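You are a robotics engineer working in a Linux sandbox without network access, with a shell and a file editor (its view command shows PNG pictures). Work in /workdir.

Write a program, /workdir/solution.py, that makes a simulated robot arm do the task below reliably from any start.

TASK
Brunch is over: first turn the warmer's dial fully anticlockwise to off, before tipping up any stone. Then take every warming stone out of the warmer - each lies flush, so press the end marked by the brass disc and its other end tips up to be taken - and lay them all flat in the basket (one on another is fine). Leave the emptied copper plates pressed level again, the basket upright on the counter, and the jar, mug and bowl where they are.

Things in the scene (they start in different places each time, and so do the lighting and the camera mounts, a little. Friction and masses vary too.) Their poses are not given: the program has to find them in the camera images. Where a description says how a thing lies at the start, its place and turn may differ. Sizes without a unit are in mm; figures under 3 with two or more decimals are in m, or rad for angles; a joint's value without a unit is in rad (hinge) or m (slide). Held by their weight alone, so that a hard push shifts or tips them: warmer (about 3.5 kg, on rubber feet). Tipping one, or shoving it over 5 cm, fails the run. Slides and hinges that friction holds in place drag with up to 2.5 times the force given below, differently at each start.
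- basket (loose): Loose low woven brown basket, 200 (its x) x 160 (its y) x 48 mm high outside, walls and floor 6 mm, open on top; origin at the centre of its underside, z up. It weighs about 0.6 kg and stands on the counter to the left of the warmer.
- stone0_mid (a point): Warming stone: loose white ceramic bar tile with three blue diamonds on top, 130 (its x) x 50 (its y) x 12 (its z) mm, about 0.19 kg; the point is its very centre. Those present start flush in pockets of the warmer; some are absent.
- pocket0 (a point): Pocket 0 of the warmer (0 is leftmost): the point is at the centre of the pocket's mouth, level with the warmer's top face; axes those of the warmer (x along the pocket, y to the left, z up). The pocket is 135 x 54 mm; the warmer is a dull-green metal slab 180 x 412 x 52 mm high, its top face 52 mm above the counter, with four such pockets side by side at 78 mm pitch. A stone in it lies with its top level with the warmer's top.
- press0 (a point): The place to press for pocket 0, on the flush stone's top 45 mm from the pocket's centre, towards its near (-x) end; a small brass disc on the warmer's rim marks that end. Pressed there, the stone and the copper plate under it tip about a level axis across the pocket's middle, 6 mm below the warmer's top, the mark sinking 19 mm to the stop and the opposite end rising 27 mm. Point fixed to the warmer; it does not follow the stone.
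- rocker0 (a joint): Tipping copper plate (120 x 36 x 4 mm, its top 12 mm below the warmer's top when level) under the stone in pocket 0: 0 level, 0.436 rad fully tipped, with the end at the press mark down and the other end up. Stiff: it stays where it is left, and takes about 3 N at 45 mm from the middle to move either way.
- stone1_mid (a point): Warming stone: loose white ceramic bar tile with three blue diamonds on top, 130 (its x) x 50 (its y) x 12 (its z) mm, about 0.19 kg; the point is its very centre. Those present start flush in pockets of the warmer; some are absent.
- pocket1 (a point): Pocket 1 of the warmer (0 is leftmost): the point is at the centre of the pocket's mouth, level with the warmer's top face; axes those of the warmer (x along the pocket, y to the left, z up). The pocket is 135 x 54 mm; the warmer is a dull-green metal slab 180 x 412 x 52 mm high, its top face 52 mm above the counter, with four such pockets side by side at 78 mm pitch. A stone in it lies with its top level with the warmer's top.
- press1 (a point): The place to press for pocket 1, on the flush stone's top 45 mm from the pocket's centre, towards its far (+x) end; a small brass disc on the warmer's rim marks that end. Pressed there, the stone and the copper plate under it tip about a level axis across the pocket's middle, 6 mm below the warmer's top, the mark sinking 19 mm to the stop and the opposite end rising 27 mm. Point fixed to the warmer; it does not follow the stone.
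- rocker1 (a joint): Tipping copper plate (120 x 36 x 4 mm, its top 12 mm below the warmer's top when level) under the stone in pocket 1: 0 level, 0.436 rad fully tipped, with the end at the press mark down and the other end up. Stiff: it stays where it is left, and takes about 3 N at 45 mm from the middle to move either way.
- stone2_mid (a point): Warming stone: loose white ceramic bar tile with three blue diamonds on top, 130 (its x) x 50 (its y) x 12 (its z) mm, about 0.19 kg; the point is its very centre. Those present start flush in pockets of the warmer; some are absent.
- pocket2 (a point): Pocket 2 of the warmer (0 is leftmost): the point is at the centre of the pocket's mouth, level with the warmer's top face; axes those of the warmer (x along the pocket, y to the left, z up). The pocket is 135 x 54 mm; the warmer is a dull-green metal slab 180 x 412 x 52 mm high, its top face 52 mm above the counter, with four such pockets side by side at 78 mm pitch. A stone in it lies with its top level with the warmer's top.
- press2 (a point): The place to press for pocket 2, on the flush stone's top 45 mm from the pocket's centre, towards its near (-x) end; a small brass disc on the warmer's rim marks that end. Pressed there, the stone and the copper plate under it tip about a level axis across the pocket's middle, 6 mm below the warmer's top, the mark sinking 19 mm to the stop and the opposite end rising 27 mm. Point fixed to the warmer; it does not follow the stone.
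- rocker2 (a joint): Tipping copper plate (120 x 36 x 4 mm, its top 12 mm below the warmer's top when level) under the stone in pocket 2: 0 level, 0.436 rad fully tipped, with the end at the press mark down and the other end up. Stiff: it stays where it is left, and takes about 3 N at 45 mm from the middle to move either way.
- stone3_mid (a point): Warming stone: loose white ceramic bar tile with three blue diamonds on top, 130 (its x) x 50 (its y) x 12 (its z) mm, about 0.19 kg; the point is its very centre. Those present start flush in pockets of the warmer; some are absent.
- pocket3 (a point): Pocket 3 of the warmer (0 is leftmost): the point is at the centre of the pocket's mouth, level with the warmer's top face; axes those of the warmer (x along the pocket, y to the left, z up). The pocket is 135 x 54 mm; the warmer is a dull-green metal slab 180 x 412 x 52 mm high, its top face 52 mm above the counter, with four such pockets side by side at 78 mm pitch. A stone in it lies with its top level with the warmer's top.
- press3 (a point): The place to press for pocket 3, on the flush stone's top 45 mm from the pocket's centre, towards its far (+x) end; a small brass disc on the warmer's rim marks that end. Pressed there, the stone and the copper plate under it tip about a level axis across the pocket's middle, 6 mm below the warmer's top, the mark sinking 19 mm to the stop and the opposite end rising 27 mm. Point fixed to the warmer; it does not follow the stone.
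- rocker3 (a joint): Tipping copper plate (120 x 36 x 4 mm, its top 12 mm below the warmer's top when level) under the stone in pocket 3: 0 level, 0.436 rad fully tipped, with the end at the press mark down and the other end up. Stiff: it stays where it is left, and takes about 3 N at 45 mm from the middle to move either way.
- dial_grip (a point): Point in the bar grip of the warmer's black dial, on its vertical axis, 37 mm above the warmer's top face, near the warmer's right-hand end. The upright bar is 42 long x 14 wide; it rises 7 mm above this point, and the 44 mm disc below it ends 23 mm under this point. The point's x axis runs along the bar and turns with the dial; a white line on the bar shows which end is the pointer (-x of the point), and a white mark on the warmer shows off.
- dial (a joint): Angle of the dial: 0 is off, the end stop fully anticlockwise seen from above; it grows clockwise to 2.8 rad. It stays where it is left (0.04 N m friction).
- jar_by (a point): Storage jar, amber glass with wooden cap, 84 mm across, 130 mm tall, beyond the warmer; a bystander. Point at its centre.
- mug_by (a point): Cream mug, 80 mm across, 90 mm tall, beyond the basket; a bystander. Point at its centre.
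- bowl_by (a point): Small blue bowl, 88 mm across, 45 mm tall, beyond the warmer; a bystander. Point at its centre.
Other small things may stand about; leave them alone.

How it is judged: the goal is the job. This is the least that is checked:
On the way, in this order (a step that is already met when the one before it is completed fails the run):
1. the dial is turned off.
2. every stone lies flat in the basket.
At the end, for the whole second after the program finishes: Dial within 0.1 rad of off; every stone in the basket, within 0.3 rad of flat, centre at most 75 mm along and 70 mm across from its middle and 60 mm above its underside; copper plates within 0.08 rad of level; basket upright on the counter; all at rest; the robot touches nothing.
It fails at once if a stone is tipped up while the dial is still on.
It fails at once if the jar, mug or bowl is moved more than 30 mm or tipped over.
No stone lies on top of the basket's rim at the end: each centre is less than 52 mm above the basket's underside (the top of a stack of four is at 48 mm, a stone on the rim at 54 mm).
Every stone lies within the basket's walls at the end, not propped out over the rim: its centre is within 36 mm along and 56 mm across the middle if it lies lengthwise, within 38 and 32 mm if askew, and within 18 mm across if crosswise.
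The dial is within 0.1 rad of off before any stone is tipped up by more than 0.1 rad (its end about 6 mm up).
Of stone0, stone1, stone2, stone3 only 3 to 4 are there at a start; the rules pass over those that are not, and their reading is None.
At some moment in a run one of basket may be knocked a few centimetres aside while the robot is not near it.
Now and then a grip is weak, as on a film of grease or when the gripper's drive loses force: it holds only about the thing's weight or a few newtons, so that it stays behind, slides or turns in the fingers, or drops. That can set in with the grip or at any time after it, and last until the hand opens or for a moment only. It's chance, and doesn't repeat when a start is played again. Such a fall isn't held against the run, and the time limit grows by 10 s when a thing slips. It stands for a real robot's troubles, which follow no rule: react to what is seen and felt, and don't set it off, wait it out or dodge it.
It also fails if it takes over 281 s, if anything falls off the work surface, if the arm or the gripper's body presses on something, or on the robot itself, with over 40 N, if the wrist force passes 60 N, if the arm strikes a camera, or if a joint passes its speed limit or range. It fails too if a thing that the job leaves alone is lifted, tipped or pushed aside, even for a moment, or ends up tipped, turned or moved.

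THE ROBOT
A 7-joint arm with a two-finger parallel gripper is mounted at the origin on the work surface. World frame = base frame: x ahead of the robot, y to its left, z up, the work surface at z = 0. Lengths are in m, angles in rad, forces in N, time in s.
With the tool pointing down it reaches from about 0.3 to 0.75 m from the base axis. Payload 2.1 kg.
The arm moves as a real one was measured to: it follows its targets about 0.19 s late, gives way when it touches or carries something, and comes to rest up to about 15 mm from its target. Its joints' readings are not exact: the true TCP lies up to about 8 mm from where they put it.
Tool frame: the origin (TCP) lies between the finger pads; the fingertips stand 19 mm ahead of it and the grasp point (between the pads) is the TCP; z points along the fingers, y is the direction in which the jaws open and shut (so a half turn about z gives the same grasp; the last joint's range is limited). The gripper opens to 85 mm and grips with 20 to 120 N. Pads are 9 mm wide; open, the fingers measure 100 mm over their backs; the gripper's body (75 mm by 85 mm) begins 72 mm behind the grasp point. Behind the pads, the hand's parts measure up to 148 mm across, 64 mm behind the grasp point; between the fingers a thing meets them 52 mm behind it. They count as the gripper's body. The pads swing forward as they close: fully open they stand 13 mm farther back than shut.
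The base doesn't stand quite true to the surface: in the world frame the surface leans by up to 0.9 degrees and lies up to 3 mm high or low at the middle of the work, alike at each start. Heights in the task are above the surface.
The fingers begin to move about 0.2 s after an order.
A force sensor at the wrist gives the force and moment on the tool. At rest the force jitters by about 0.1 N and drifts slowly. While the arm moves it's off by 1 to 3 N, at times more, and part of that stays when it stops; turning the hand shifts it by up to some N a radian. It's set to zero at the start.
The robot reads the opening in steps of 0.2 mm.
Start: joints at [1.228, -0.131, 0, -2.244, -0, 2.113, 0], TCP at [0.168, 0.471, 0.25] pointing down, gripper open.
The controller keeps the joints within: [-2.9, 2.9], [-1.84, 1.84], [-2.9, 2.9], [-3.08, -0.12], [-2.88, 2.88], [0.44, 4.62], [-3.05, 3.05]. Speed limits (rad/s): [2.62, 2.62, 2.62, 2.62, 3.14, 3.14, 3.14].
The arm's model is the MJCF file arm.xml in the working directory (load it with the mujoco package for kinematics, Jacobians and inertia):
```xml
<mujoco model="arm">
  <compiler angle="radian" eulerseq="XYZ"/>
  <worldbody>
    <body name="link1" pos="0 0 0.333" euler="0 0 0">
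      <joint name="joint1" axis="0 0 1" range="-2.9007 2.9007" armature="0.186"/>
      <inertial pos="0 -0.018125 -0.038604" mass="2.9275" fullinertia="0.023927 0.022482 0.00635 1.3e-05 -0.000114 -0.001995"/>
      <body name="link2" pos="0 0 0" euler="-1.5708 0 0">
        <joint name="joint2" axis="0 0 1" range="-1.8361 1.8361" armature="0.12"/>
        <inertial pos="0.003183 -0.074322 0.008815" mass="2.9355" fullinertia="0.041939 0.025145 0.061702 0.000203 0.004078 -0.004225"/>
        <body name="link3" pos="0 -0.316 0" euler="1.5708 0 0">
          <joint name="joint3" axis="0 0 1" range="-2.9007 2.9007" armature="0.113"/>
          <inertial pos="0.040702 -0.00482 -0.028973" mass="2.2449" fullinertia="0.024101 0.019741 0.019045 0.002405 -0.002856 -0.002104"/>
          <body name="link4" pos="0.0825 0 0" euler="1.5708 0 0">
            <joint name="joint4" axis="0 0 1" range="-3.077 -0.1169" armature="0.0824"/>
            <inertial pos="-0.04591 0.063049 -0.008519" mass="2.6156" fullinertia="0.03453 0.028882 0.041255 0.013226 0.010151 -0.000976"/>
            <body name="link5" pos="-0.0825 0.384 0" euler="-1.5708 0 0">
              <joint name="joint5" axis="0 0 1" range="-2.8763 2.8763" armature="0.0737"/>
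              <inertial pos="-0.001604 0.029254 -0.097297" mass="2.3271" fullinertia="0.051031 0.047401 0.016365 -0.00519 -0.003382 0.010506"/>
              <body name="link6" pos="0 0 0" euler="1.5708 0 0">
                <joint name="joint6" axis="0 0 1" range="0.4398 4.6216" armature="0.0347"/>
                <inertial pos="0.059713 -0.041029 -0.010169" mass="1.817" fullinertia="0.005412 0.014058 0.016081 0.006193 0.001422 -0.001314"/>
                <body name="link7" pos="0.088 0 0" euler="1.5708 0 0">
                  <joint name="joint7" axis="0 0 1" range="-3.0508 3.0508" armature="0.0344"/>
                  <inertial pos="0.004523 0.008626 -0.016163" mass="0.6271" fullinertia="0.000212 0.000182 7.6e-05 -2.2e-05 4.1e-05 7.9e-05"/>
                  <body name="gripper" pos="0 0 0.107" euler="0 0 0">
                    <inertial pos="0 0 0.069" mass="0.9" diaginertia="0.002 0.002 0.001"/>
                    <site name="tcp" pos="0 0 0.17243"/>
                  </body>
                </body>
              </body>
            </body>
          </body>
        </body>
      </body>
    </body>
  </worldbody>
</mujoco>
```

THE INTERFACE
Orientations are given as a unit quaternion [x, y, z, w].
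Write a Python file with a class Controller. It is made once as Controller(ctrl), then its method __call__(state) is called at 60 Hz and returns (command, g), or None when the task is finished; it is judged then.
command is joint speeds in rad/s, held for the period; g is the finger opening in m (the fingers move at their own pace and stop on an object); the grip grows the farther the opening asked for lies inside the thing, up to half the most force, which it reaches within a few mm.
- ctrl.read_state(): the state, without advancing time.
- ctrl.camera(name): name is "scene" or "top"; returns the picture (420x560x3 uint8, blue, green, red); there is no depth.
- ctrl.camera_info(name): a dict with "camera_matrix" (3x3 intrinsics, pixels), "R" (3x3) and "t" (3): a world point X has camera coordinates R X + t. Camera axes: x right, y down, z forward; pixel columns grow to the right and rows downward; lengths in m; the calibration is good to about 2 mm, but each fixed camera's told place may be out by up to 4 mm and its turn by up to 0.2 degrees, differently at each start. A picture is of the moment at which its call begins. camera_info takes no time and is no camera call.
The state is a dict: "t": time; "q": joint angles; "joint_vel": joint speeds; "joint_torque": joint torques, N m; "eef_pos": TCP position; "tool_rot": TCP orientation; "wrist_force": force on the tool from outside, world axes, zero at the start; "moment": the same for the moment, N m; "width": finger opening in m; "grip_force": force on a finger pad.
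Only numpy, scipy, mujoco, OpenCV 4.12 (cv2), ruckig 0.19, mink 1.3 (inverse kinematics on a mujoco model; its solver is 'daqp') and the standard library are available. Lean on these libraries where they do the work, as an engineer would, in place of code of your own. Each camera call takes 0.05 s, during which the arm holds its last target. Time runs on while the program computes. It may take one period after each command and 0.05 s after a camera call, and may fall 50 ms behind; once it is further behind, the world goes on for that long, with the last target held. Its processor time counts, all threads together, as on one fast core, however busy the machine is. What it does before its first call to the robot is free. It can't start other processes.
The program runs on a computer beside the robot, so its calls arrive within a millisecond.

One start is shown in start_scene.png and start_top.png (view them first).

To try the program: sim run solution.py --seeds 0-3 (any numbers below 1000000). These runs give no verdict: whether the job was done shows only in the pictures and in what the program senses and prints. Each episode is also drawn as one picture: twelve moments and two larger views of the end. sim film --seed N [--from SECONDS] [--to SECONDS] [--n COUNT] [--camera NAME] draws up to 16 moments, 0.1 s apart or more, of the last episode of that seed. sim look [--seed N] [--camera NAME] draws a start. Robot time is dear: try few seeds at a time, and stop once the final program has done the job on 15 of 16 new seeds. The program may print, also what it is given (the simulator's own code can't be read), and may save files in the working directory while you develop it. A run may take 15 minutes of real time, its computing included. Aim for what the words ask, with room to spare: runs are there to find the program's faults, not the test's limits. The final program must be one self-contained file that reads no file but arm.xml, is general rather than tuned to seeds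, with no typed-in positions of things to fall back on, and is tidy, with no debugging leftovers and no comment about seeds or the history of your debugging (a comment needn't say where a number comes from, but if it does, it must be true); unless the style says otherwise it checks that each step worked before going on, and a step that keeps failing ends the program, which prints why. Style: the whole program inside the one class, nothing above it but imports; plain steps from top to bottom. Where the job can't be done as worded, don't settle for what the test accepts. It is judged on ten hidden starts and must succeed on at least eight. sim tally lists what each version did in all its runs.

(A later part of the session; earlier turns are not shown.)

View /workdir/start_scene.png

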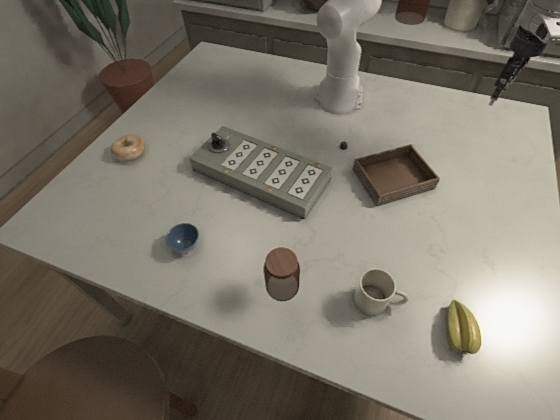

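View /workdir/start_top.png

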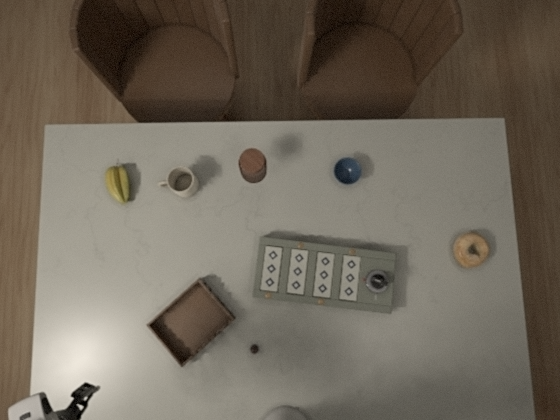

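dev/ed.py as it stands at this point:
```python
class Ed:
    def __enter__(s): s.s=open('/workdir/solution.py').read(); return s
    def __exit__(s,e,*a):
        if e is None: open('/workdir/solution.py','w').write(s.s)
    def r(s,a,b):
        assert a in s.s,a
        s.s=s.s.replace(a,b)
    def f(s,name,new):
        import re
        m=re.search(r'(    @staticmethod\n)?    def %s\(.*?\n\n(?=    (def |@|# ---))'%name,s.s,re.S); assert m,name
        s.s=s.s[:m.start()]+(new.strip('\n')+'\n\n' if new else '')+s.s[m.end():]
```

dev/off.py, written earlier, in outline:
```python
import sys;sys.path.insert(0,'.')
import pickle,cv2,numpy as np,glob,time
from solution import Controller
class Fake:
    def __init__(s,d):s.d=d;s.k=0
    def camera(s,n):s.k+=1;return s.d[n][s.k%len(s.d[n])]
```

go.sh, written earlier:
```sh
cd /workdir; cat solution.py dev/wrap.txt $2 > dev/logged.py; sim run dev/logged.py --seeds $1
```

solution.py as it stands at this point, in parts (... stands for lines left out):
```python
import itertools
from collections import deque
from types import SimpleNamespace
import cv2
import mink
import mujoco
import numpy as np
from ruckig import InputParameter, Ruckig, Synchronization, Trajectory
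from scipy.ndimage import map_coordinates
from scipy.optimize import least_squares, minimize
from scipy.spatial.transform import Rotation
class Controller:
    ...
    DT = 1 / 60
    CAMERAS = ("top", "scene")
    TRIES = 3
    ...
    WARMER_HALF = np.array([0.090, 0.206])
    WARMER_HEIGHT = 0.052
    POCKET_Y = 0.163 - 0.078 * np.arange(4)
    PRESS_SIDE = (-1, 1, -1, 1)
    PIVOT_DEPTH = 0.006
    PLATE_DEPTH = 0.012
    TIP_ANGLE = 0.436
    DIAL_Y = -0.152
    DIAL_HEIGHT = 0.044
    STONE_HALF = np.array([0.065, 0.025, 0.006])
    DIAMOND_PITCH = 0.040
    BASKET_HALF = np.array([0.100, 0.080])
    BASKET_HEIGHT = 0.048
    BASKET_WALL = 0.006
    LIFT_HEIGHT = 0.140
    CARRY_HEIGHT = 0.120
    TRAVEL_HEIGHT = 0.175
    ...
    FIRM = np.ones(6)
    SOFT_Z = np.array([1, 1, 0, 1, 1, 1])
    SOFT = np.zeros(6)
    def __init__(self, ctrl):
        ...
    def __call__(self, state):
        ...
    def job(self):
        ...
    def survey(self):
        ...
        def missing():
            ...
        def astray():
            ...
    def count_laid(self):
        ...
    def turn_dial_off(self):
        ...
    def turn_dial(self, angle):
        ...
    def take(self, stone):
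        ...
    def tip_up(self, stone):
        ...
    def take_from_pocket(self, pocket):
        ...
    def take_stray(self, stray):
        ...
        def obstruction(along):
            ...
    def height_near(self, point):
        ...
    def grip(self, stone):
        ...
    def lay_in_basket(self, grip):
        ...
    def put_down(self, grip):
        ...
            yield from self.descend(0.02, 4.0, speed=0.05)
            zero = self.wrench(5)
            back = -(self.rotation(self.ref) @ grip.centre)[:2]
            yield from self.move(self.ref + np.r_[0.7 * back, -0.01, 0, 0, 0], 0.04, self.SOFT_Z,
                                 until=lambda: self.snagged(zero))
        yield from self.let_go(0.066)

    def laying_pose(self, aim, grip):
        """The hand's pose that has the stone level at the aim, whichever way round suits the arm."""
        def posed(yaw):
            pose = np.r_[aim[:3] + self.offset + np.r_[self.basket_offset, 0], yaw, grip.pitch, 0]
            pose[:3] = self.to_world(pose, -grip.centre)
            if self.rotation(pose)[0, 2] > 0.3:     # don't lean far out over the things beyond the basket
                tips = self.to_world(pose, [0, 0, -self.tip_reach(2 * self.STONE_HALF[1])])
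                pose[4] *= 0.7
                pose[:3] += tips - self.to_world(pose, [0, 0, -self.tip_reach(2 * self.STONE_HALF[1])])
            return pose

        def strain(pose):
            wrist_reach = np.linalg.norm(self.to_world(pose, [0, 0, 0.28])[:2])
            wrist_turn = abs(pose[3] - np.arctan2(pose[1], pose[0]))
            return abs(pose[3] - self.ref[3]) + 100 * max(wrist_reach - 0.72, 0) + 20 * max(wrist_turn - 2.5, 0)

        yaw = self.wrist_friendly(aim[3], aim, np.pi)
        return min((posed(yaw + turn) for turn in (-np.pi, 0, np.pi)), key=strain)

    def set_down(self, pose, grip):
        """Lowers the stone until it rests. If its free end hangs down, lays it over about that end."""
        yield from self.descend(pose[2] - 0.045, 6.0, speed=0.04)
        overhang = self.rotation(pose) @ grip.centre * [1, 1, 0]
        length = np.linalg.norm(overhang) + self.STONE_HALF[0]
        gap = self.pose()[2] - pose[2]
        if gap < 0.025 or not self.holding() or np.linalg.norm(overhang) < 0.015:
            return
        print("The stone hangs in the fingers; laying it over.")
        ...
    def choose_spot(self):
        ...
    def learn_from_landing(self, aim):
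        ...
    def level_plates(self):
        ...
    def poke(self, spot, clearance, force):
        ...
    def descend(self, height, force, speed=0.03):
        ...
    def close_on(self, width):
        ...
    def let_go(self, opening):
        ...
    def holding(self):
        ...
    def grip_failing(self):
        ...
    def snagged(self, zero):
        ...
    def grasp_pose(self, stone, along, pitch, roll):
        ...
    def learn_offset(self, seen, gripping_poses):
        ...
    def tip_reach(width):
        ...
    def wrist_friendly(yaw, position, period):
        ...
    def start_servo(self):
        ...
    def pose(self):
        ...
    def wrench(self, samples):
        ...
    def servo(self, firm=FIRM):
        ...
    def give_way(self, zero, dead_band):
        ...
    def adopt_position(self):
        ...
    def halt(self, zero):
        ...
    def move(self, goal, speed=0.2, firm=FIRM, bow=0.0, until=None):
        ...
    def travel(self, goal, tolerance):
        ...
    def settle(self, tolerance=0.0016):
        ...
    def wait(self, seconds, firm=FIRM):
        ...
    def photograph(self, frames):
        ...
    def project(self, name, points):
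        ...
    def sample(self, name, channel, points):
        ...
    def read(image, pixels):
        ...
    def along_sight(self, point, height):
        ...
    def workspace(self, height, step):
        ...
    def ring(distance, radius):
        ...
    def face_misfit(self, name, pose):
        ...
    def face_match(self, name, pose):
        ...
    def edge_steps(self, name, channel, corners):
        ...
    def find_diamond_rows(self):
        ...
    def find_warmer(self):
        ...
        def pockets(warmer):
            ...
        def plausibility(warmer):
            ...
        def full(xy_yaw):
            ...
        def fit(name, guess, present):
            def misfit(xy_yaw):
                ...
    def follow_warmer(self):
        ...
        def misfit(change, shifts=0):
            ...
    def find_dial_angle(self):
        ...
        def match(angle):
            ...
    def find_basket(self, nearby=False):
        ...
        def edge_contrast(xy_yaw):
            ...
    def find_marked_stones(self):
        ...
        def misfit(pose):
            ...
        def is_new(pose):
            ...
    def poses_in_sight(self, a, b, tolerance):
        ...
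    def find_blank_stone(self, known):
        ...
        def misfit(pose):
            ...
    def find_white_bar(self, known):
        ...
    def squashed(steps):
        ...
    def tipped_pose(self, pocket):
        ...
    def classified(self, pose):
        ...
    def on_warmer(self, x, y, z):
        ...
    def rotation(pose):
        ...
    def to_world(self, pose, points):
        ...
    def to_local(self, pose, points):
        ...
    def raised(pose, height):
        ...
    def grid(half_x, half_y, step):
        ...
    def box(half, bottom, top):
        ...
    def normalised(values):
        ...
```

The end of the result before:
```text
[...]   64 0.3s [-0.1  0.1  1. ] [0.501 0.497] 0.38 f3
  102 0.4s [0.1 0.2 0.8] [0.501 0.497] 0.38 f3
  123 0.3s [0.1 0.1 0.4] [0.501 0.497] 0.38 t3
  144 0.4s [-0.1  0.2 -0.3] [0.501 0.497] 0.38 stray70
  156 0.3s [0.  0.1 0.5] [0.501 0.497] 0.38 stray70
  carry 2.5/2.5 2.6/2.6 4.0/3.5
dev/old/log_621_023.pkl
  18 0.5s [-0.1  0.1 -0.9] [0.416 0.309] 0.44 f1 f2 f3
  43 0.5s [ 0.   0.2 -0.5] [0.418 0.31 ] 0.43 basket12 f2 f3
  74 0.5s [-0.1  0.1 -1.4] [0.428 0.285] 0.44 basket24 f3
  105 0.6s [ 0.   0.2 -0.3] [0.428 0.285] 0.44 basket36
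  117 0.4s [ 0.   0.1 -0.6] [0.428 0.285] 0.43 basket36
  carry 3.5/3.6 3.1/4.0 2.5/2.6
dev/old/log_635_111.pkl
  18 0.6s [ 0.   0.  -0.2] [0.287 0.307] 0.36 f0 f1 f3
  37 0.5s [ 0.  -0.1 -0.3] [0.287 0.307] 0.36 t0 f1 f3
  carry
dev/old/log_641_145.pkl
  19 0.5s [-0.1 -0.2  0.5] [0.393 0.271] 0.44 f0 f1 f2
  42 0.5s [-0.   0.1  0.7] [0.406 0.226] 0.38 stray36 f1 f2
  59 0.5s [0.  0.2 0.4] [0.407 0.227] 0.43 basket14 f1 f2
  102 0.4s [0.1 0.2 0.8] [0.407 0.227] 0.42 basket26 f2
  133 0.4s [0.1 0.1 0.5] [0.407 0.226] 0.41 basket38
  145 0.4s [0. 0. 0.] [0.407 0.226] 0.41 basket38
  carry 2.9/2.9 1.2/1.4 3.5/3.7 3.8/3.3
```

```bash
cd /workdir/dev; python - <<'E'
from ed import Ed
with Ed() as e:
    e.r('if -fit.fun > (0.15 if nearby else 0.25)','if -fit.fun > 0.15')
    e.r('> 4.5 or','> 5 or')
    e.r('request.max_acceleration = [0.8] * 3 + [3.0] * 3','request.max_acceleration = [np.clip(2.5 * speed, 0.4, 0.8)] * 3 + [3.0] * 3')
    e.r('        self.change = change\n','')
E
cat > kin.py <<'E'
import sys;sys.path.insert(0,'.');sys.path.insert(0,'dev')
from off import *
from types import SimpleNamespace as NS
from scipy.spatial.transform import Rotation as Ro
rng=np.random.default_rng(0)
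for f in sorted(glob.glob('dev/g_*.pkl')):
    d=pickle.load(open(f,'rb'));c=Controller(Fake(d));c.photograph(2);c.find_warmer();c.find_basket();b0=c.basket.copy()
    G=c.grid(.12,.2,.003)+[.78,.05,.13];B=np.minimum(*[c.sample(n,'brown',G) for n in c.CAMERAS]);k=np.float32(np.linalg.norm(c.grid(.04,.04,.003),axis=-1)<.04)
    jar=G[np.unravel_index(np.argmax(cv2.filter2D(B,-1,k)),B.shape)]
    def fk():
        T=c.arm.get_transform_frame_to_world('tcp','site');c.state=dict(eef_pos=T.translation(),tool_rot=np.roll(T.rotation().wxyz,-1),q=c.arm.q)
    worst=dict(err=0,jar=9,body=9,v=0,q7=0,q4=-9,q5=0)
    for rep in range(3):
      c.basket=b0+[0,0,0,rep*1.05,0,0]
      for p in range(4):
        c.state=d['st'];c.start_servo();s=c.tipped_pose(p);h=c.grasp_pose(s,-c.PRESS_SIDE[p]*.044,0,0);g=NS(centre=c.to_local(h,s[:3]),pitch=-s[4]);h[2]=.14
        for v in c.move(h,.4,c.SOFT):fk()
        pose=c.laying_pose(c.choose_spot(),g);face=c.grid(.065,.025,.005).reshape(-1,3)@c.rotation([0,0,0,0,s[4],0]).T+g.centre
        body=np.vstack([c.grid(.0375,.0425,.005).reshape(-1,3)+[0,0,z] for z in(.072,.09,.11,.13)])
        for goal in(np.r_[pose[:2],.12,pose[3:]],pose):
            for v in c.move(goal,.18,c.SOFT,bow=.2):
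                fk();q=c.arm.q;w=worst;P=c.pose()
                w['err']=max(w['err'],np.linalg.norm((P-c.ref)[:3]));w['v']=max(w['v'],abs(v).max());w['q7']=max(w['q7'],abs(q[6]));w['q4']=max(w['q4'],q[3]);w['q5']=max(w['q5'],abs(q[4]))
                w['jar']=min(w['jar'],np.linalg.norm((c.to_world(P,face)-jar)[:,:2],axis=1).min()-.042)
                X=c.to_world(P,body);X=X[X[:,2]<.135]
                if len(X):w['body']=min(w['body'],np.linalg.norm((X-jar)[:,:2],axis=1).min()-.042)
    print(f[6:8],jar[:2],{k:round(float(v),3) for k,v in worst.items()})
E
cd ..; OMP_NUM_THREADS=1 python dev/kin.py
```

```text
00 [ 0.801 -0.006] {'err': 0.0, 'jar': 0.153, 'body': 0.311, 'v': 1.508, 'q7': 1.826, 'q4': -0.984, 'q5': 0.646}
01 [0.81 0.09] {'err': 0.0, 'jar': 0.168, 'body': 0.25, 'v': 1.673, 'q7': 1.824, 'q4': -0.753, 'q5': 0.647}
02 [0.759 0.054] {'err': 0.006, 'jar': 0.106, 'body': 0.349, 'v': 1.9, 'q7': 2.376, 'q4': -1.576, 'q5': 1.957}
03 [0.801 0.051] {'err': 0.0, 'jar': 0.213, 'body': 0.411, 'v': 1.312, 'q7': 2.518, 'q4': -1.344, 'q5': 0.804}
04 [0.789 0.006] {'err': 0.0, 'jar': 0.1, 'body': 0.301, 'v': 1.572, 'q7': 2.47, 'q4': -1.561, 'q5': 0.848}
05 [0.741 0.084] {'err': 0.0, 'jar': 0.056, 'body': 0.049, 'v': 1.659, 'q7': 2.259, 'q4': -1.257, 'q5': 0.854}
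06 [0.804 0.057] {'err': 0.025, 'jar': 0.068, 'body': 0.351, 'v': 1.9, 'q7': 2.573, 'q4': -1.646, 'q5': 1.257}
07 [0.747 0.009] {'err': 0.002, 'jar': 0.137, 'body': 0.192, 'v': 1.9, 'q7': 2.46, 'q4': -1.605, 'q5': 0.905}
08 [0.813 0.015] {'err': 0.039, 'jar': 0.228, 'body': 0.385, 'v': 1.9, 'q7': 2.414, 'q4': -1.653, 'q5': 1.972}
09 [0.759 0.096] {'err': 0.0, 'jar': 0.096, 'body': 0.212, 'v': 1.035, 'q7': 2.17, 'q4': -1.606, 'q5': 0.741}
10 [0.792 0.051] {'err': 0.0, 'jar': 0.096, 'body': 0.393, 'v': 1.189, 'q7': 2.158, 'q4': -1.547, 'q5': 1.354}
11 [0.732 0.009] {'err': 0.003, 'jar': 0.082, 'body': 0.342, 'v': 1.9, 'q7': 2.494, 'q4': -1.592, 'q5': 0.871}
12 [0.78  0.096] {'err': 0.0, 'jar': 0.101, 'body': 0.135, 'v': 1.733, 'q7': 1.785, 'q4': -0.737, 'q5': 0.648}
13 [0.78 0.12] {'err': 0.0, 'jar': 0.064, 'body': 0.224, 'v': 1.72, 'q7': 2.267, 'q4': -1.692, 'q5': 1.704}
14 [0.762 0.09 ] {'err': 0.021, 'jar': 0.086, 'body': 0.258, 'v': 1.9, 'q7': 1.64, 'q4': -0.454, 'q5': 0.646}
15 [0.828 0.132] {'err': 0.0, 'jar': 0.097, 'body': 0.288, 'v': 1.479, 'q7': 2.564, 'q4': -1.444, 'q5': 1.098}
```

```bash
cd /workdir/dev; python - <<'E'
from ed import Ed
with Ed() as e:
    e.f('laying_pose','''
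    def laying_pose(self, aim, grip):
        """The hand's pose for laying the stone at the aim, whichever way round suits the arm.

        The hand leans to hold the stone level. It leans less where that would take it out of reach or
        over the things beyond the basket; the stone's free end then lands first.
        """
        to_tips = np.array([0, 0, -self.tip_reach(2 * self.STONE_HALF[1])])

        def posed(yaw, share):
            level = np.r_[aim[:3] + self.offset + np.r_[self.basket_offset, 0], yaw, grip.pitch, 0]
            pose = np.r_[self.to_world(level, to_tips - grip.centre), yaw, share * grip.pitch, 0]
            return np.r_[self.to_world(pose, -to_tips), pose[3:]]

        def strain(pose):
            wrist = self.to_world(pose, [0, 0, 0.28])
            wrist_turn = abs(pose[3] - np.arctan2(pose[1], pose[0]))
            return (abs(pose[3] - self.ref[3]) + 10 * abs(pose[4] - grip.pitch) + 20 * max(wrist_turn - 2.5, 0)
                    + 100 * max(np.linalg.norm(wrist[:2]) - 0.73, 0) + 60 * max(wrist[0] - pose[0] - 0.085, 0))

        yaw = self.wrist_friendly(aim[3], aim, np.pi)
        return min((posed(yaw + turn, share) for turn in (-np.pi, 0, np.pi) for share in (1, 0.85, 0.7, 0.55)), key=strain)
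''')
s=open('kin.py').read()
s=s.replace("b0=c.basket.copy()","b0=c.basket.copy();c.posture_task.set_cost([0,0,float(sys.argv[1]),0,float(sys.argv[2]),0,0]);c.hand_task.set_orientation_cost(float(sys.argv[3]))")
s=s.replace("worst=dict(err=0,","worst=dict(ang=0,q3=0,lean=1,err=0,").replace("w['err']=max","w['ang']=max(w['ang'],abs(P-c.ref)[3:].max());w['q3']=max(w['q3'],abs(q[2]));w['lean']=min(w['lean'],abs(pose[4]));w['err']=max")
s=s.replace("    print(f[6:8],jar[:2],{k:round(float(v),3) for k,v in worst.items()})","    A.append(list(worst.values()))").replace("rng=","A=[];rng=")+"print(sys.argv[1:]);[print('  ',k,np.array(A)[:,i]) for i,k in enumerate(worst) if k not in('jar','body')]\n"
open('kin.py','w').write(s)
E
cd ..; export OMP_NUM_THREADS=1; for a in ".004 .004 .5" ".004 .008 .5" ".004 .006 .15" ".002 .002 .15"; do python dev/kin.py $a > "dev/k_$a.txt" & done; wait; cat dev/k_*; rm dev/k_*
```

```text
['.002', '.002', '.15']
   ang [0.001 0.002 0.025 0.01  0.005 0.004 0.063 0.013 0.093 0.001 0.002 0.018 0.001 0.004 0.022 0.005]
   q3 [0.464 0.468 0.835 0.651 0.46  0.54  0.79  0.55  1.057 0.486 0.495 0.494 0.472 0.639 0.449 0.553]
   lean [0.24  0.24  0.305 0.305 0.371 0.24  0.305 0.371 0.305 0.436 0.371 0.305 0.24  0.305 0.24  0.371]
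   err [0.    0.    0.001 0.    0.    0.    0.005 0.    0.007 0.    0.    0.001 0.    0.    0.002 0.   ]
   v [1.624 1.384 1.9   1.494 1.592 1.718 1.9   1.9   1.9   1.044 1.243 1.9   1.513 1.9   1.9   1.578]
   q7 [1.947 1.95  2.485 2.589 2.533 2.324 2.642 2.533 2.521 2.174 2.264 2.572 1.899 2.343 1.781 2.628]
   q4 [-1.171 -1.021 -1.574 -1.344 -1.324 -1.36  -1.641 -1.497 -1.652 -1.596 -1.351 -1.362 -1.014 -1.692 -0.467 -1.44 ]
   q5 [0.803 0.76  1.943 1.279 0.975 1.019 1.321 1.049 2.01  1.001 1.474 1.003 0.764 1.718 0.728 1.172]
['.004', '.004', '.5']
   ang [0.    0.    0.012 0.001 0.001 0.    0.023 0.004 0.037 0.    0.    0.007 0.    0.001 0.007 0.   ]
   q3 [0.396 0.411 0.649 0.445 0.312 0.517 1.079 0.448 1.438 0.5   0.393 0.558 0.395 0.643 0.352 0.486]
   lean [0.24  0.24  0.305 0.305 0.371 0.24  0.305 0.371 0.305 0.436 0.371 0.305 0.24  0.305 0.24  0.371]
   err [0.    0.    0.006 0.    0.    0.    0.025 0.002 0.039 0.    0.    0.003 0.    0.    0.006 0.   ]
   v [1.488 1.389 1.9   1.312 1.572 1.659 1.9   1.9   1.9   1.035 1.189 1.9   1.453 1.72  1.9   1.479]
   q7 [1.826 1.824 2.376 2.518 2.47  2.259 2.573 2.46  2.414 2.17  2.158 2.494 1.785 2.267 1.64  2.564]
   q4 [-1.171 -1.021 -1.576 -1.344 -1.324 -1.363 -1.646 -1.497 -1.653 -1.606 -1.354 -1.363 -1.014 -1.692 -0.45  -1.444]
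   q5 [0.646 0.647 1.957 0.804 0.848 0.854 1.257 0.905 1.972 0.741 1.354 0.871 0.648 1.704 0.646 1.098]
['.004', '.006', '.15']
   ang [0.003 0.003 0.058 0.006 0.004 0.005 0.056 0.014 0.065 0.004 0.01  0.017 0.003 0.024 0.022 0.004]
   q3 [0.625 0.61  2.008 0.704 0.645 0.691 1.948 0.618 2.064 0.601 0.776 0.648 0.596 2.182 0.521 0.795]
   lean [0.24  0.24  0.305 0.305 0.371 0.24  0.305 0.371 0.305 0.436 0.371 0.305 0.24  0.305 0.24  0.371]
   err [0.    0.    0.024 0.    0.    0.    0.013 0.    0.026 0.    0.001 0.    0.    0.009 0.002 0.   ]
   v [1.512 1.384 1.9   1.299 1.566 1.562 1.9   1.645 1.9   1.061 1.9   1.9   1.439 1.9   1.9   1.468]
   q7 [1.77  1.817 2.331 2.481 2.429 2.211 2.542 2.421 2.369 2.423 2.101 2.456 1.739 2.213 1.673 2.528]
   q4 [-1.171 -1.021 -1.576 -1.344 -1.324 -1.363 -1.646 -1.497 -1.653 -1.611 -1.355 -1.363 -1.014 -1.693 -0.467 -1.444]
   q5 [0.622 0.641 1.244 0.691 0.761 0.764 1.381 0.821 1.308 0.716 1.13  0.77  0.639 1.515 0.634 1.085]
['.004', '.008', '.5']
   ang [0.    0.    0.015 0.001 0.001 0.001 0.023 0.009 0.015 0.001 0.001 0.011 0.    0.002 0.007 0.001]
   q3 [0.748 0.737 2.182 0.814 0.832 0.771 1.963 0.835 2.137 0.75  0.944 0.849 0.709 2.224 0.623 2.07 ]
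   lean [0.24  0.24  0.305 0.305 0.371 0.24  0.305 0.371 0.305 0.436 0.371 0.305 0.24  0.305 0.24  0.371]
   err [0.    0.    0.02  0.    0.    0.    0.024 0.004 0.026 0.    0.001 0.005 0.    0.01  0.006 0.   ]
   v [1.568 1.389 1.9   1.523 1.563 1.57  1.9   1.9   1.9   1.459 1.9   1.9   1.436 1.9   1.9   1.46 ]
   q7 [1.82  1.897 2.319 2.455 2.396 2.173 2.52  2.39  2.359 2.456 2.079 2.424 1.822 2.181 1.74  2.518]
   q4 [-1.171 -1.021 -1.576 -1.344 -1.324 -1.364 -1.646 -1.497 -1.653 -1.616 -1.356 -1.363 -1.014 -1.694 -0.449 -1.444]
   q5 [0.62  0.647 0.999 0.708 0.75  0.766 1.034 0.78  0.774 0.716 1.077 0.808 0.642 0.754 0.636 1.017]
```

```bash
cd /workdir/dev; python - <<'E'
from ed import Ed
with Ed() as e:
    e.r('''            wrist = self.to_world(pose, [0, 0, 0.28])
            wrist_turn = abs(pose[3] - np.arctan2(pose[1], pose[0]))
            return (abs(pose[3] - self.ref[3]) + 10 * abs(pose[4] - grip.pitch) + 20 * max(wrist_turn - 2.5, 0)
                    + 100 * max(np.linalg.norm(wrist[:2]) - 0.73, 0) + 60 * max(wrist[0] - pose[0] - 0.085, 0))
''','''            wrist = self.to_world(pose, [0, 0, 0.28])
            reach = np.linalg.norm(wrist[:2])
            excess = [20 * (abs(pose[3] - np.arctan2(pose[1], pose[0])) - 2.5),     # last joint near its limit
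                      100 * (reach - 0.73),                                         # arm stretched out
                      60 * (0.42 - reach),                                          # hand in line with the forearm
                      60 * (wrist[0] - pose[0] - 0.085)]                            # hand out beyond the basket
            return abs(pose[3] - self.ref[3]) + 10 * abs(pose[4] - grip.pitch) + np.maximum(excess, 0).sum()
''')
    e.r('It leans less where that would take it out of reach or\n        over the things beyond the basket; the stone\'s free end then lands first.','It leans less where that would be awkward;\n        the stone\'s free end then lands first.')
    e.r('(1, 0.85, 0.7, 0.55)','(1, 0.85, 0.7, 0.55, 0.4)')
E
cd ..; export OMP_NUM_THREADS=1; for a in ".004 .004 .5" ".003 .003 .25"; do python dev/kin.py $a > "dev/k_$a.txt" & done; wait; cat dev/k_*; rm dev/k_*
```

```text
['.003', '.003', '.25']
   ang [0.001 0.001 0.001 0.003 0.001 0.002 0.001 0.    0.001 0.001 0.001 0.001 0.001 0.001 0.001 0.   ]
   q3 [0.342 0.366 0.707 0.541 0.343 0.529 0.766 0.453 0.791 0.466 0.461 0.456 0.342 0.356 0.341 0.571]
   lean [0.174 0.174 0.24  0.305 0.371 0.24  0.174 0.305 0.174 0.436 0.371 0.305 0.174 0.24  0.174 0.174]
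   err [0. 0. 0. 0. 0. 0. 0. 0. 0. 0. 0. 0. 0. 0. 0. 0.]
   v [1.514 1.241 0.95  1.538 1.571 1.659 1.589 1.429 1.374 1.038 1.183 1.156 1.467 1.702 1.543 1.497]
   q7 [1.874 1.873 2.412 2.535 2.494 2.284 2.602 2.485 2.452 2.118 2.196 2.518 1.836 2.302 1.694 2.59 ]
   q4 [-1.319 -1.198 -1.575 -1.344 -1.324 -1.362 -1.645 -1.497 -1.652 -1.602 -1.353 -1.363 -1.194 -1.691 -0.834 -1.443]
   q5 [0.693 0.682 1.326 0.89  0.906 0.936 1.287 0.969 1.353 0.84  1.415 0.909 0.68  1.003 0.686 1.134]
['.004', '.004', '.5']
   ang [0.    0.    0.    0.001 0.    0.    0.    0.    0.    0.    0.    0.    0.    0.    0.    0.   ]
   q3 [0.396 0.411 0.568 0.445 0.312 0.517 0.669 0.37  0.636 0.5   0.393 0.37  0.395 0.314 0.352 0.486]
   lean [0.174 0.174 0.24  0.305 0.371 0.24  0.174 0.305 0.174 0.436 0.371 0.305 0.174 0.24  0.174 0.174]
   err [0. 0. 0. 0. 0. 0. 0. 0. 0. 0. 0. 0. 0. 0. 0. 0.]
   v [1.488 1.252 0.854 1.312 1.572 1.659 1.583 1.46  1.404 1.035 1.189 1.156 1.453 1.72  1.545 1.479]
   q7 [1.826 1.824 2.376 2.518 2.47  2.259 2.573 2.46  2.414 2.17  2.158 2.494 1.785 2.267 1.64  2.564]
   q4 [-1.319 -1.198 -1.576 -1.344 -1.324 -1.363 -1.646 -1.497 -1.653 -1.606 -1.354 -1.363 -1.194 -1.692 -0.834 -1.444]
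   q5 [0.646 0.647 1.28  0.804 0.848 0.854 1.257 0.905 1.309 0.741 1.354 0.871 0.648 0.973 0.646 1.098]
```

```bash
cd /workdir; rm dev/log_*; sh dev/go.sh 12,15,16,17 dev/fault.txt | grep -v -e tip_up -e 'level_plates t' -e overhang
```

```text
seed 12: ran (194.23 s, 6.75 s of it while the program computed)
  peaks (forces smoothed over 0.04 s; joint_speed as a share of its limit): {'wrist_N': 17.79, 'joint_speed': 0.53}
  printed:
    0.0 log 577_062 [ 0.578 -0.063 -0.026]
    0.0 basket {} [0.575 0.324 1.462] 0.51
    0.0 dial 2.37
    16.0 turn_dial True
    19.3 basket {} [0.594 0.351 1.463] 0.49
    19.3 stones flush0 flush1 flush2 flush3 off [ 2.6 -5.6  0. ] [0. 0.]
    19.3 dial -0.03
    31.8 FAULT [ 3.372 99.    50.4  ]
    The stone has slipped or caught on the way; putting it down.
    35.4 WEAK in lay_in_basket/halt
    37.5 put_down descend True 68.1
    42.6 stones stray[-252.  -43.   58.][-0.04  0.   -0.01] flush1 flush2 flush3 off [ 0.5 -4.8  2.1] [0. 0.]
    The stone did not reach the basket; trying again.
    48.4 take_stray descend True 5.7
    58.4 set_down descend True 46.2
    62.6 stones basket[-2.  1. 13.][-1.67  0.   -0.  ] flush1 flush2 flush3 off [ 0.5 -4.8  2.1] [0. 0.]
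    82.6 FAULT [ 5.181 99.    50.4  ]
    The stone is slipping in the fingers; putting it back.
    84.6 WEAK in take/take_from_pocket/move
    89.8 stones basket[-2.  1. 13.][-1.67  0.   -0.  ] tipped1 flush2 flush3 off [ 2.  -4.8  3. ] [0.5 0.8]
    The stone did not reach the basket; trying again.
    106.0 set_down descend True 45.3
    110.2 stones basket[-1. -2. 25.][ 1.47 -0.    0.  ] flush2 flush3 off [ 2.  -4.7  3. ] [0.5 0.8]
    129.3 FAULT [ 6.419  0.4   49.9  ]
    135.9 WEAK in lay_in_basket/settle
    136.9 set_down descend True 115.0
    The stone hangs in the fingers; laying it over.
    146.4 stones basket[-8.  5. 37.][-1.71  0.   -0.  ] flush3 off [ 1.7 -4.7  3. ] [-0.3  1.2]
    176.0 set_down descend True 45.0
    180.2 stones basket[-0. -3. 49.][ 1.47 -0.    0.  ] off [ 2.6 -4.7  2.8] [2.4 4.7]
    191.9 stones basket[-0. -3. 49.][ 1.47  0.   -0.  ] off [ 2.6 -4.7  2.8] [0.5 3.4]
    Done: dial off, 4 stones in the basket, plates level.
seed 15: ran (201.27 s, 6.06 s of it while the program computed)
  peaks (forces smoothed over 0.04 s; joint_speed as a share of its limit): {'wrist_N': 18.8, 'joint_speed': 0.53}
  printed:
    0.0 log 617_103 [ 0.618 -0.103  0.23 ]
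    0.0 basket {} [0.518 0.462 0.729] 0.34
    0.0 dial 1.74
    14.7 turn_dial True
    18.1 stones flush0 flush1 flush3 off [ 4.5 -5.4  0. ] [0. 0.]
    18.1 dial 0.00
    30.5 FAULT [ 3.672 99.    49.9  ]
    33.8 basket {'nearby': True} [0.451 0.451 0.724] 0.38
    The stone has slipped or caught on the way; putting it down.
    34.4 WEAK in lay_in_basket/halt
    36.3 put_down descend True 64.3
    41.4 stones stray[-131. -374.   59.][-2.9  0.   0. ] flush1 flush3 off [ 3.8 -5.6  2.4] [0. 0.]
    The stone did not reach the basket; trying again.
    57.7 set_down descend True 50.9
    61.6 stones basket[-3. -5. 13.][ 0.72 -0.    0.01] flush1 flush3 off [ 3.8 -5.6  2.4] [0. 0.]
    88.2 FAULT [ 4.418 99.    50.4  ]
    The stone has slipped or caught on the way; putting it down.
    92.8 WEAK in lay_in_basket/halt
    96.0 put_down descend True 11.0
    101.0 stones basket[-3. -5. 13.][ 0.71 -0.    0.01] stray[-239. -205.    7.][ 0.27 -0.    0.  ] flush3 off [ 5.  -5.3  2.9] [-1.   2.2]
    The stone did not reach the basket; trying again.
    107.0 take_stray descend True 4.7
    117.6 set_down descend True 45.7
    121.5 stones basket[-0. -2. 24.][-2.41 -0.   -0.01] flush3 off [ 5.  -5.3  2.9] [-1.   2.2]
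    154.7 FAULT [ 3.138 99.    50.4  ]
    158.1 WEAK in take/take_from_pocket/wait
    The stone is slipping in the fingers; putting it back.
    165.5 stones basket[-0. -2. 24.][-2.41 -0.   -0.01] tipped3 off [ 4.9 -5.4  2.8] [-1.3  2.7]
    The stone did not reach the basket; trying again.
    182.9 set_down descend True 52.3
    186.6 stones basket[-0. -7. 37.][0.74 0.01 0.  ] off [ 4.9 -5.4  2.8] [-1.3  2.7]
    199.1 stones basket[-0. -7. 37.][ 0.74  0.01 -0.  ] off [ 4.9 -5.4  2.8] [-3.5  5. ]
    Done: dial off, 3 stones in the basket, plates level.
seed 16: ran (192.3 s, 6.18 s of it while the program computed)
  peaks (forces smoothed over 0.04 s; joint_speed as a share of its limit): {'wrist_N': 19.56, 'joint_speed': 0.62}
  printed:
    0.0 log 518_227 [ 0.518 -0.227  0.155]
    0.0 basket {} [0.553 0.334 1.563] 0.43
    0.0 dial 2.55
    16.1 turn_dial True
    19.8 stones flush0 flush2 flush3 off [ 2.5 -5.7  0. ] [0. 0.]
    19.8 dial 0.00
    32.3 FAULT [ 6.534 99.    50.1  ]
    39.1 WEAK in lay_in_basket/settle
    41.9 set_down descend True 59.7
    47.1 stones basket[-25.  -2.  15.][-1.55  0.01 -0.  ] flush2 flush3 off [ 1.6 -5.4  2.3] [0. 0.]
    68.4 WEAK in take/take_from_pocket/move
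    The stone is slipping in the fingers; putting it back.
    73.2 stones basket[-25.  -2.  15.][-1.56  0.01 -0.  ] tipped2 flush3 off [ 2.4 -6.2  2.9] [0. 0.]
    The stone did not reach the basket; trying again.
    80.2 FAULT [ 4.407  0.4   50.1  ]
    The stone has slipped or caught on the way; putting it down.
    84.9 WEAK in lay_in_basket/halt
    86.1 put_down descend True 105.7
    86.5 WEAK in lay_in_basket/put_down/move
    91.1 stones basket[-25.  -2.  15.][-1.55  0.01  0.  ] stray[-393.   84.   59.][-0.4 -0.  -0. ] flush3 off [ 2.4 -6.5  2.9] [0. 0.]
    The stone did not reach the basket; trying again.
    97.2 take_stray descend True 3.8
    107.0 set_down descend True 65.1
    112.1 stones basket[-25.   2.  26.][-1.62 -0.   -0.  ] flush3 off [ 2.4 -6.5  2.9] [0. 0.]
    145.7 FAULT [ 2.232 99.    49.9  ]
    The stone is slipping in the fingers; putting it back.
    148.1 WEAK in take/take_from_pocket/move
    155.1 stones basket[-25.   2.  26.][-1.62  0.   -0.  ] tipped3 off [ 3.  -6.1  2.6] [1.  3.6]
    The stone did not reach the basket; trying again.
    173.1 set_down descend True 46.4
    177.1 stones basket[-22.  -3.  38.][ 1.57 -0.   -0.  ] off [ 3.1 -6.4  2.6] [1.  3.6]
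    190.1 stones basket[-22.  -3.  38.][ 1.57 -0.    0.  ] off [ 3.1 -6.4  2.6] [-0.3  5.5]
    Done: dial off, 3 stones in the basket, plates level.
seed 17: ran (84.91 s, 3.26 s of it while the program computed)
  peaks (forces smoothed over 0.04 s; joint_speed as a share of its limit): {'wrist_N': 33.33, 'joint_speed': 0.47}
  printed:
    0.0 log 481_187 [ 0.481 -0.187 -0.052]
    0.0 basket {} [0.456 0.394 3.093] 0.35
    0.0 dial 2.25
    15.5 turn_dial True
    19.1 stones flush0 flush2 flush3 off [ 3.2 -6.9  0. ] [0. 0.]
    19.1 dial -0.06
    32.4 FAULT [ 4.939  0.4   50.4  ]
    35.6 basket {'nearby': True} [0.426 0.354 3.103] 0.37
    The stone has slipped or caught on the way; putting it down.
    37.6 WEAK in lay_in_basket/halt
    41.8 stones stray[ 23. 104.   7.][ 0.   -0.   -0.01] flush2 flush3 off [ 3.1 -6.3  2.4] [0. 0.]
    The stone did not reach the basket; trying again.
    47.6 take_stray descend True 52.0
    51.5 close_on False 0.03006
    55.3 basket {} [ 0.424  0.346 -0.023] 0.36
    55.3 stones stray[ -21. -102.    8.][ 3.13 -0.    0.  ] flush2 flush3 off [ 3.1 -6.3  2.4] [0. 0.]
    The stone did not reach the basket; trying again.
    61.2 take_stray descend True 50.8
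    64.5 FAULT [ 4.322  0.4   50.1  ]
    65.2 close_on False 0.03006
    69.1 basket {} [0.423 0.334 0.008] 0.35
    69.1 stones stray[ -22. -102.    7.][ 0.  0. -0.] flush2 flush3 off [ 3.1 -6.3  2.4] [0. 0.]
    The stone did not reach the basket; trying again.
    75.0 take_stray descend True 51.4
    79.0 close_on False 0.03006
    82.8 basket {} [0.421 0.323 0.03 ] 0.36
    82.8 stones stray[ -21. -102.    7.][0.05 0.01 0.  ] flush2 flush3 off [ 3.1 -6.3  2.4] [0. 0.]
    Stopped: a stone could not be brought to the basket
seed 12 drawn, picture: /workdir/pics/film_37_12.png
seed 15 drawn, picture: /workdir/pics/film_37_15.png
seed 16 drawn, picture: /workdir/pics/film_37_16.png
seed 17 drawn, picture: /workdir/pics/film_37_17.png
4 run
```

```bash
cd /workdir/dev; python - <<'E'
from ed import Ed
with Ed() as e:
    e.f('take_stray','''
    def take_stray(self, stray):
        """Picks up a dropped stone where the fingers have most room beside it, or else makes room."""
        stone = stray.pose.copy()
        yaw = self.wrist_friendly(stone[3], stone, np.pi)
        stone[3:] = np.r_[yaw, stone[4:] * np.cos(yaw - stone[3])]

        def obstruction(along, across=(-0.044, -0.032, 0.032, 0.044)):
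            tips = self.to_world(stone, [[along, y, -self.STONE_HALF[2]] for y in across])
            return max(max(self.height_near(tip) - tip[2] for tip in tips), 0.005)

        along = min(np.linspace(-0.04, 0.04, 9), key=lambda along: obstruction(along) + 0.1 * abs(along))
        if obstruction(along) > 0.012:
            side = min((-1, 1), key=lambda side: obstruction(0, side * np.array([0.032, 0.044, 0.06])))
            yield from self.slide_aside(stone, side)
            return None

        stone[:3] += self.offset
        pose = self.grasp_pose(stone, along, *np.clip(stone[4:], -0.4, 0.4))
        self.opening = 0.072
        swing = self.tip_reach(2 * self.STONE_HALF[1]) - self.tip_reach(self.opening)
        yield from self.travel(self.raised(pose, 0.025), 0.002)
        yield from self.descend(pose[2] - swing - 0.005, 4.0)
        grip = None
        if self.pose()[2] < pose[2] + 0.005:
            yield from self.move(self.raised(self.ref, swing + 0.001))
            yield from self.settle()
            grip = yield from self.grip(stone)
        if grip:
            start = self.ref.copy()
            lift = max(self.LIFT_HEIGHT - start[2], 0.05)
            if not (yield from self.move(self.raised(start, lift), 0.1, until=self.grip_failing)):
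                return grip
            if self.holding():
                yield from self.descend(start[2], 5.0)
        yield from self.let_go(0.072)
        return None

    def slide_aside(self, stone, side):
        """Presses on a stone that lies against something and slides it sideways, clear of it."""
        print("The stone lies too close to something; sliding it clear.")
        top = self.to_world(stone, [0, side * 0.005, self.STONE_HALF[2]]) + self.offset
        pose = np.r_[top + [0, 0, self.tip_reach(0)], self.wrist_friendly(stone[3] + np.pi / 2, top, np.pi), 0, 0]
        yield from self.press(pose, 0.015, 10.0)
        zero = self.wrench(5)
        shift = np.r_[side * 0.035 * self.rotation(stone)[:2, 1], 0, 0, 0, 0]
        yield from self.move(self.ref + shift, 0.03, self.SOFT_Z,
                             until=lambda: np.linalg.norm((self.wrench(4) - zero)[:2]) > 16)
        yield from self.wait(0.5, self.SOFT_Z)
        yield from self.move(np.r_[self.pose()[:2], self.LIFT_HEIGHT, pose[3:]], firm=self.SOFT_Z)
''')
    e.f('poke','''
    def poke(self, spot, clearance, force):
        """Presses a spot on the warmer and withdraws; returns the tips' height at first touch and at the end."""
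        tips = self.tip_reach(0)
        pose = np.r_[spot + [0, 0, tips], self.warmer[3], 0, 0]
        touch = yield from self.press(pose, clearance, force)
        bottom = self.pose()[2]
        yield from self.move(self.raised(pose, 0.045), firm=self.SOFT_Z)
        return touch - tips, bottom - tips

    def press(self, pose, clearance, force):
        """Comes down with shut fingers until they press with that force; returns the height of first touch."""
        self.opening = 0.0
        yield from self.travel(self.raised(pose, clearance), 0.002)
        zero, touch = self.wrench(15)[2], None
        while self.wrench(4)[2] - zero < force and self.ref[2] > pose[2] - 0.080:
            self.ref[2] -= (0.020 if touch is None else 0.035) * self.DT
            yield self.servo(self.SOFT_Z)
            if touch is None and self.wrench(2)[2] - zero > 1.5:
                touch = self.pose()[2]
        yield from self.wait(0.25, self.SOFT_Z)
        return self.pose()[2] if touch is None else touch
''')
    e.r('np.clip(inward, -0.018, 0.018)','np.clip(inward, [-0.008, -0.018], [0.008, 0.018])')
    e.r('if failures > self.TRIES:','if failures > 2 * self.TRIES:')
E
cat > beside.txt <<'E'
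_Logged=Controller
class Controller(_Logged):
    _k=0
    def lay_in_basket(s,grip):
        s._k+=1
        if s._k==5: raise RuntimeError('test over')
        return (yield from super().lay_in_basket(grip))
    def choose_spot(s):
        if s._k==1: return np.r_[min((s.to_world(s.basket,[0,y,.006]) for y in(-.127,.127)),key=lambda p:p[0]+p[1]),s.basket[3:]]
        if s._k==3: return np.r_[s.to_world(s.warmer,[-.137,.1,-.046]),s.warmer[3]+np.pi/2,0,0]
        return super().choose_spot()
E
cd ..; rm dev/log_*; sh dev/go.sh 17,9 dev/beside.txt | grep -v -e tip_up -e 'level_plates t' -e overhang
```

```text
seed 17: ran (187.69 s, 5.47 s of it while the program computed)
  peaks (forces smoothed over 0.04 s; joint_speed as a share of its limit): {'wrist_N': 20.1, 'joint_speed': 0.54}
  printed:
    0.0 log 481_187 [ 0.481 -0.187 -0.052]
    0.0 basket {} [0.456 0.394 3.093] 0.35
    0.0 dial 2.25
    15.5 turn_dial True
    19.1 stones flush0 flush2 flush3 off [ 3.2 -6.9  0. ] [0. 0.]
    19.1 dial -0.06
    35.6 basket {'nearby': True} [0.426 0.354 3.103] 0.37
    41.5 set_down descend True 46.5
    45.6 stones stray[  1. 130.   7.][-0.05  0.   -0.  ] flush2 flush3 off [ 3.1 -6.3  2.4] [0. 0.]
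    The stone did not reach the basket; trying again.
    The stone lies too close to something; sliding it clear.
    57.2 stones stray[  3. 168.   7.][ 3.07 -0.   -0.  ] flush2 flush3 off [ 3.1 -6.3  2.4] [0. 0.]
    The stone did not reach the basket; trying again.
    63.1 take_stray descend True 4.7
    73.1 set_down descend True 46.9
    77.2 stones basket[-1.  7. 13.][-0.05  0.    0.  ] flush2 flush3 off [ 3.1 -6.3  2.4] [0. 0.]
    110.6 set_down descend True 46.6
    116.0 stones basket[-1.  7. 13.][-0.05  0.    0.  ] stray[ 57. 435.   6.][1.48 0.   0.  ] flush3 off [ 3.2 -6.5  2.7] [-0.6  3.2]
    The stone did not reach the basket; trying again.
    The stone lies too close to something; sliding it clear.
    128.9 stones basket[-1.  7. 13.][-0.05  0.    0.  ] stray[ 98. 432.   6.][ 1.48 -0.    0.  ] flush3 off [ 3.2 -6.5  2.7] [-0.6  3.2]
    The stone did not reach the basket; trying again.
    136.0 take_stray descend True 4.9
    147.1 set_down descend True 45.1
    151.3 stones basket[ 6.  7. 26.][-0.04  0.    0.  ] flush3 off [ 3.2 -6.5  2.7] [-0.6  3.2]
    Stopped: test over
seed 9: ran (174.41 s, 5.72 s of it while the program computed)
  peaks (forces smoothed over 0.04 s; joint_speed as a share of its limit): {'wrist_N': 20.15, 'joint_speed': 0.74}
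  printed:
    0.0 log 586_192 [ 0.586 -0.192 -0.263]
    0.0 basket {} [0.515 0.406 2.163] 0.50
    0.0 dial 1.68
    14.6 turn_dial True
    18.2 stones flush0 flush1 flush2 flush3 off [ 2.1 -7.1  0. ] [0. 0.]
    18.2 dial 0.06
    39.8 set_down descend True 46.8
    44.6 stones stray[ -5. 129.  10.][ 2.16  0.   -0.  ] flush1 flush2 flush3 off [ 0.7 -6.   2.3] [0. 0.]
    The stone did not reach the basket; trying again.
    The stone lies too close to something; sliding it clear.
    56.0 basket {} [0.492 0.381 2.154] 0.51
    56.0 stones stray[ -0. 144.  10.][ 2.16  0.   -0.  ] flush1 flush2 flush3 off [ 0.7 -6.   2.3] [0. 0.]
    The stone did not reach the basket; trying again.
    61.7 take_stray descend True 2.8
    71.5 set_down descend True 49.3
    75.6 stones basket[ 2.  4. 16.][-1.01  0.   -0.  ] flush1 flush2 flush3 off [ 0.7 -6.   2.3] [0. 0.]
    104.7 set_down descend True 44.9
    109.4 stones basket[ 2.  4. 15.][-1.    0.01  0.  ] stray[-362.  248.    7.][ 1.31 -0.    0.  ] flush2 flush3 off [ 1.6 -6.3  2.9] [2.  0.3]
    The stone did not reach the basket; trying again.
    The stone lies too close to something; sliding it clear.
    122.5 stones basket[ 2.  4. 15.][-1.01  0.   -0.  ] stray[-333.  274.    7.][-1.83  0.   -0.  ] flush2 flush3 off [ 1.6 -6.3  2.9] [2.  0.3]
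    The stone did not reach the basket; trying again.
    129.0 take_stray descend True 4.2
    140.4 set_down descend True 44.0
    144.3 stones basket[-3.  2. 28.][-0.98  0.   -0.01] flush2 flush3 off [ 1.6 -6.3  2.9] [2.  0.3]
    Stopped: test over
seed 9 drawn, picture: /workdir/pics/film_39_9.png
seed 17 drawn, picture: /workdir/pics/film_39_17.png
2 run
```

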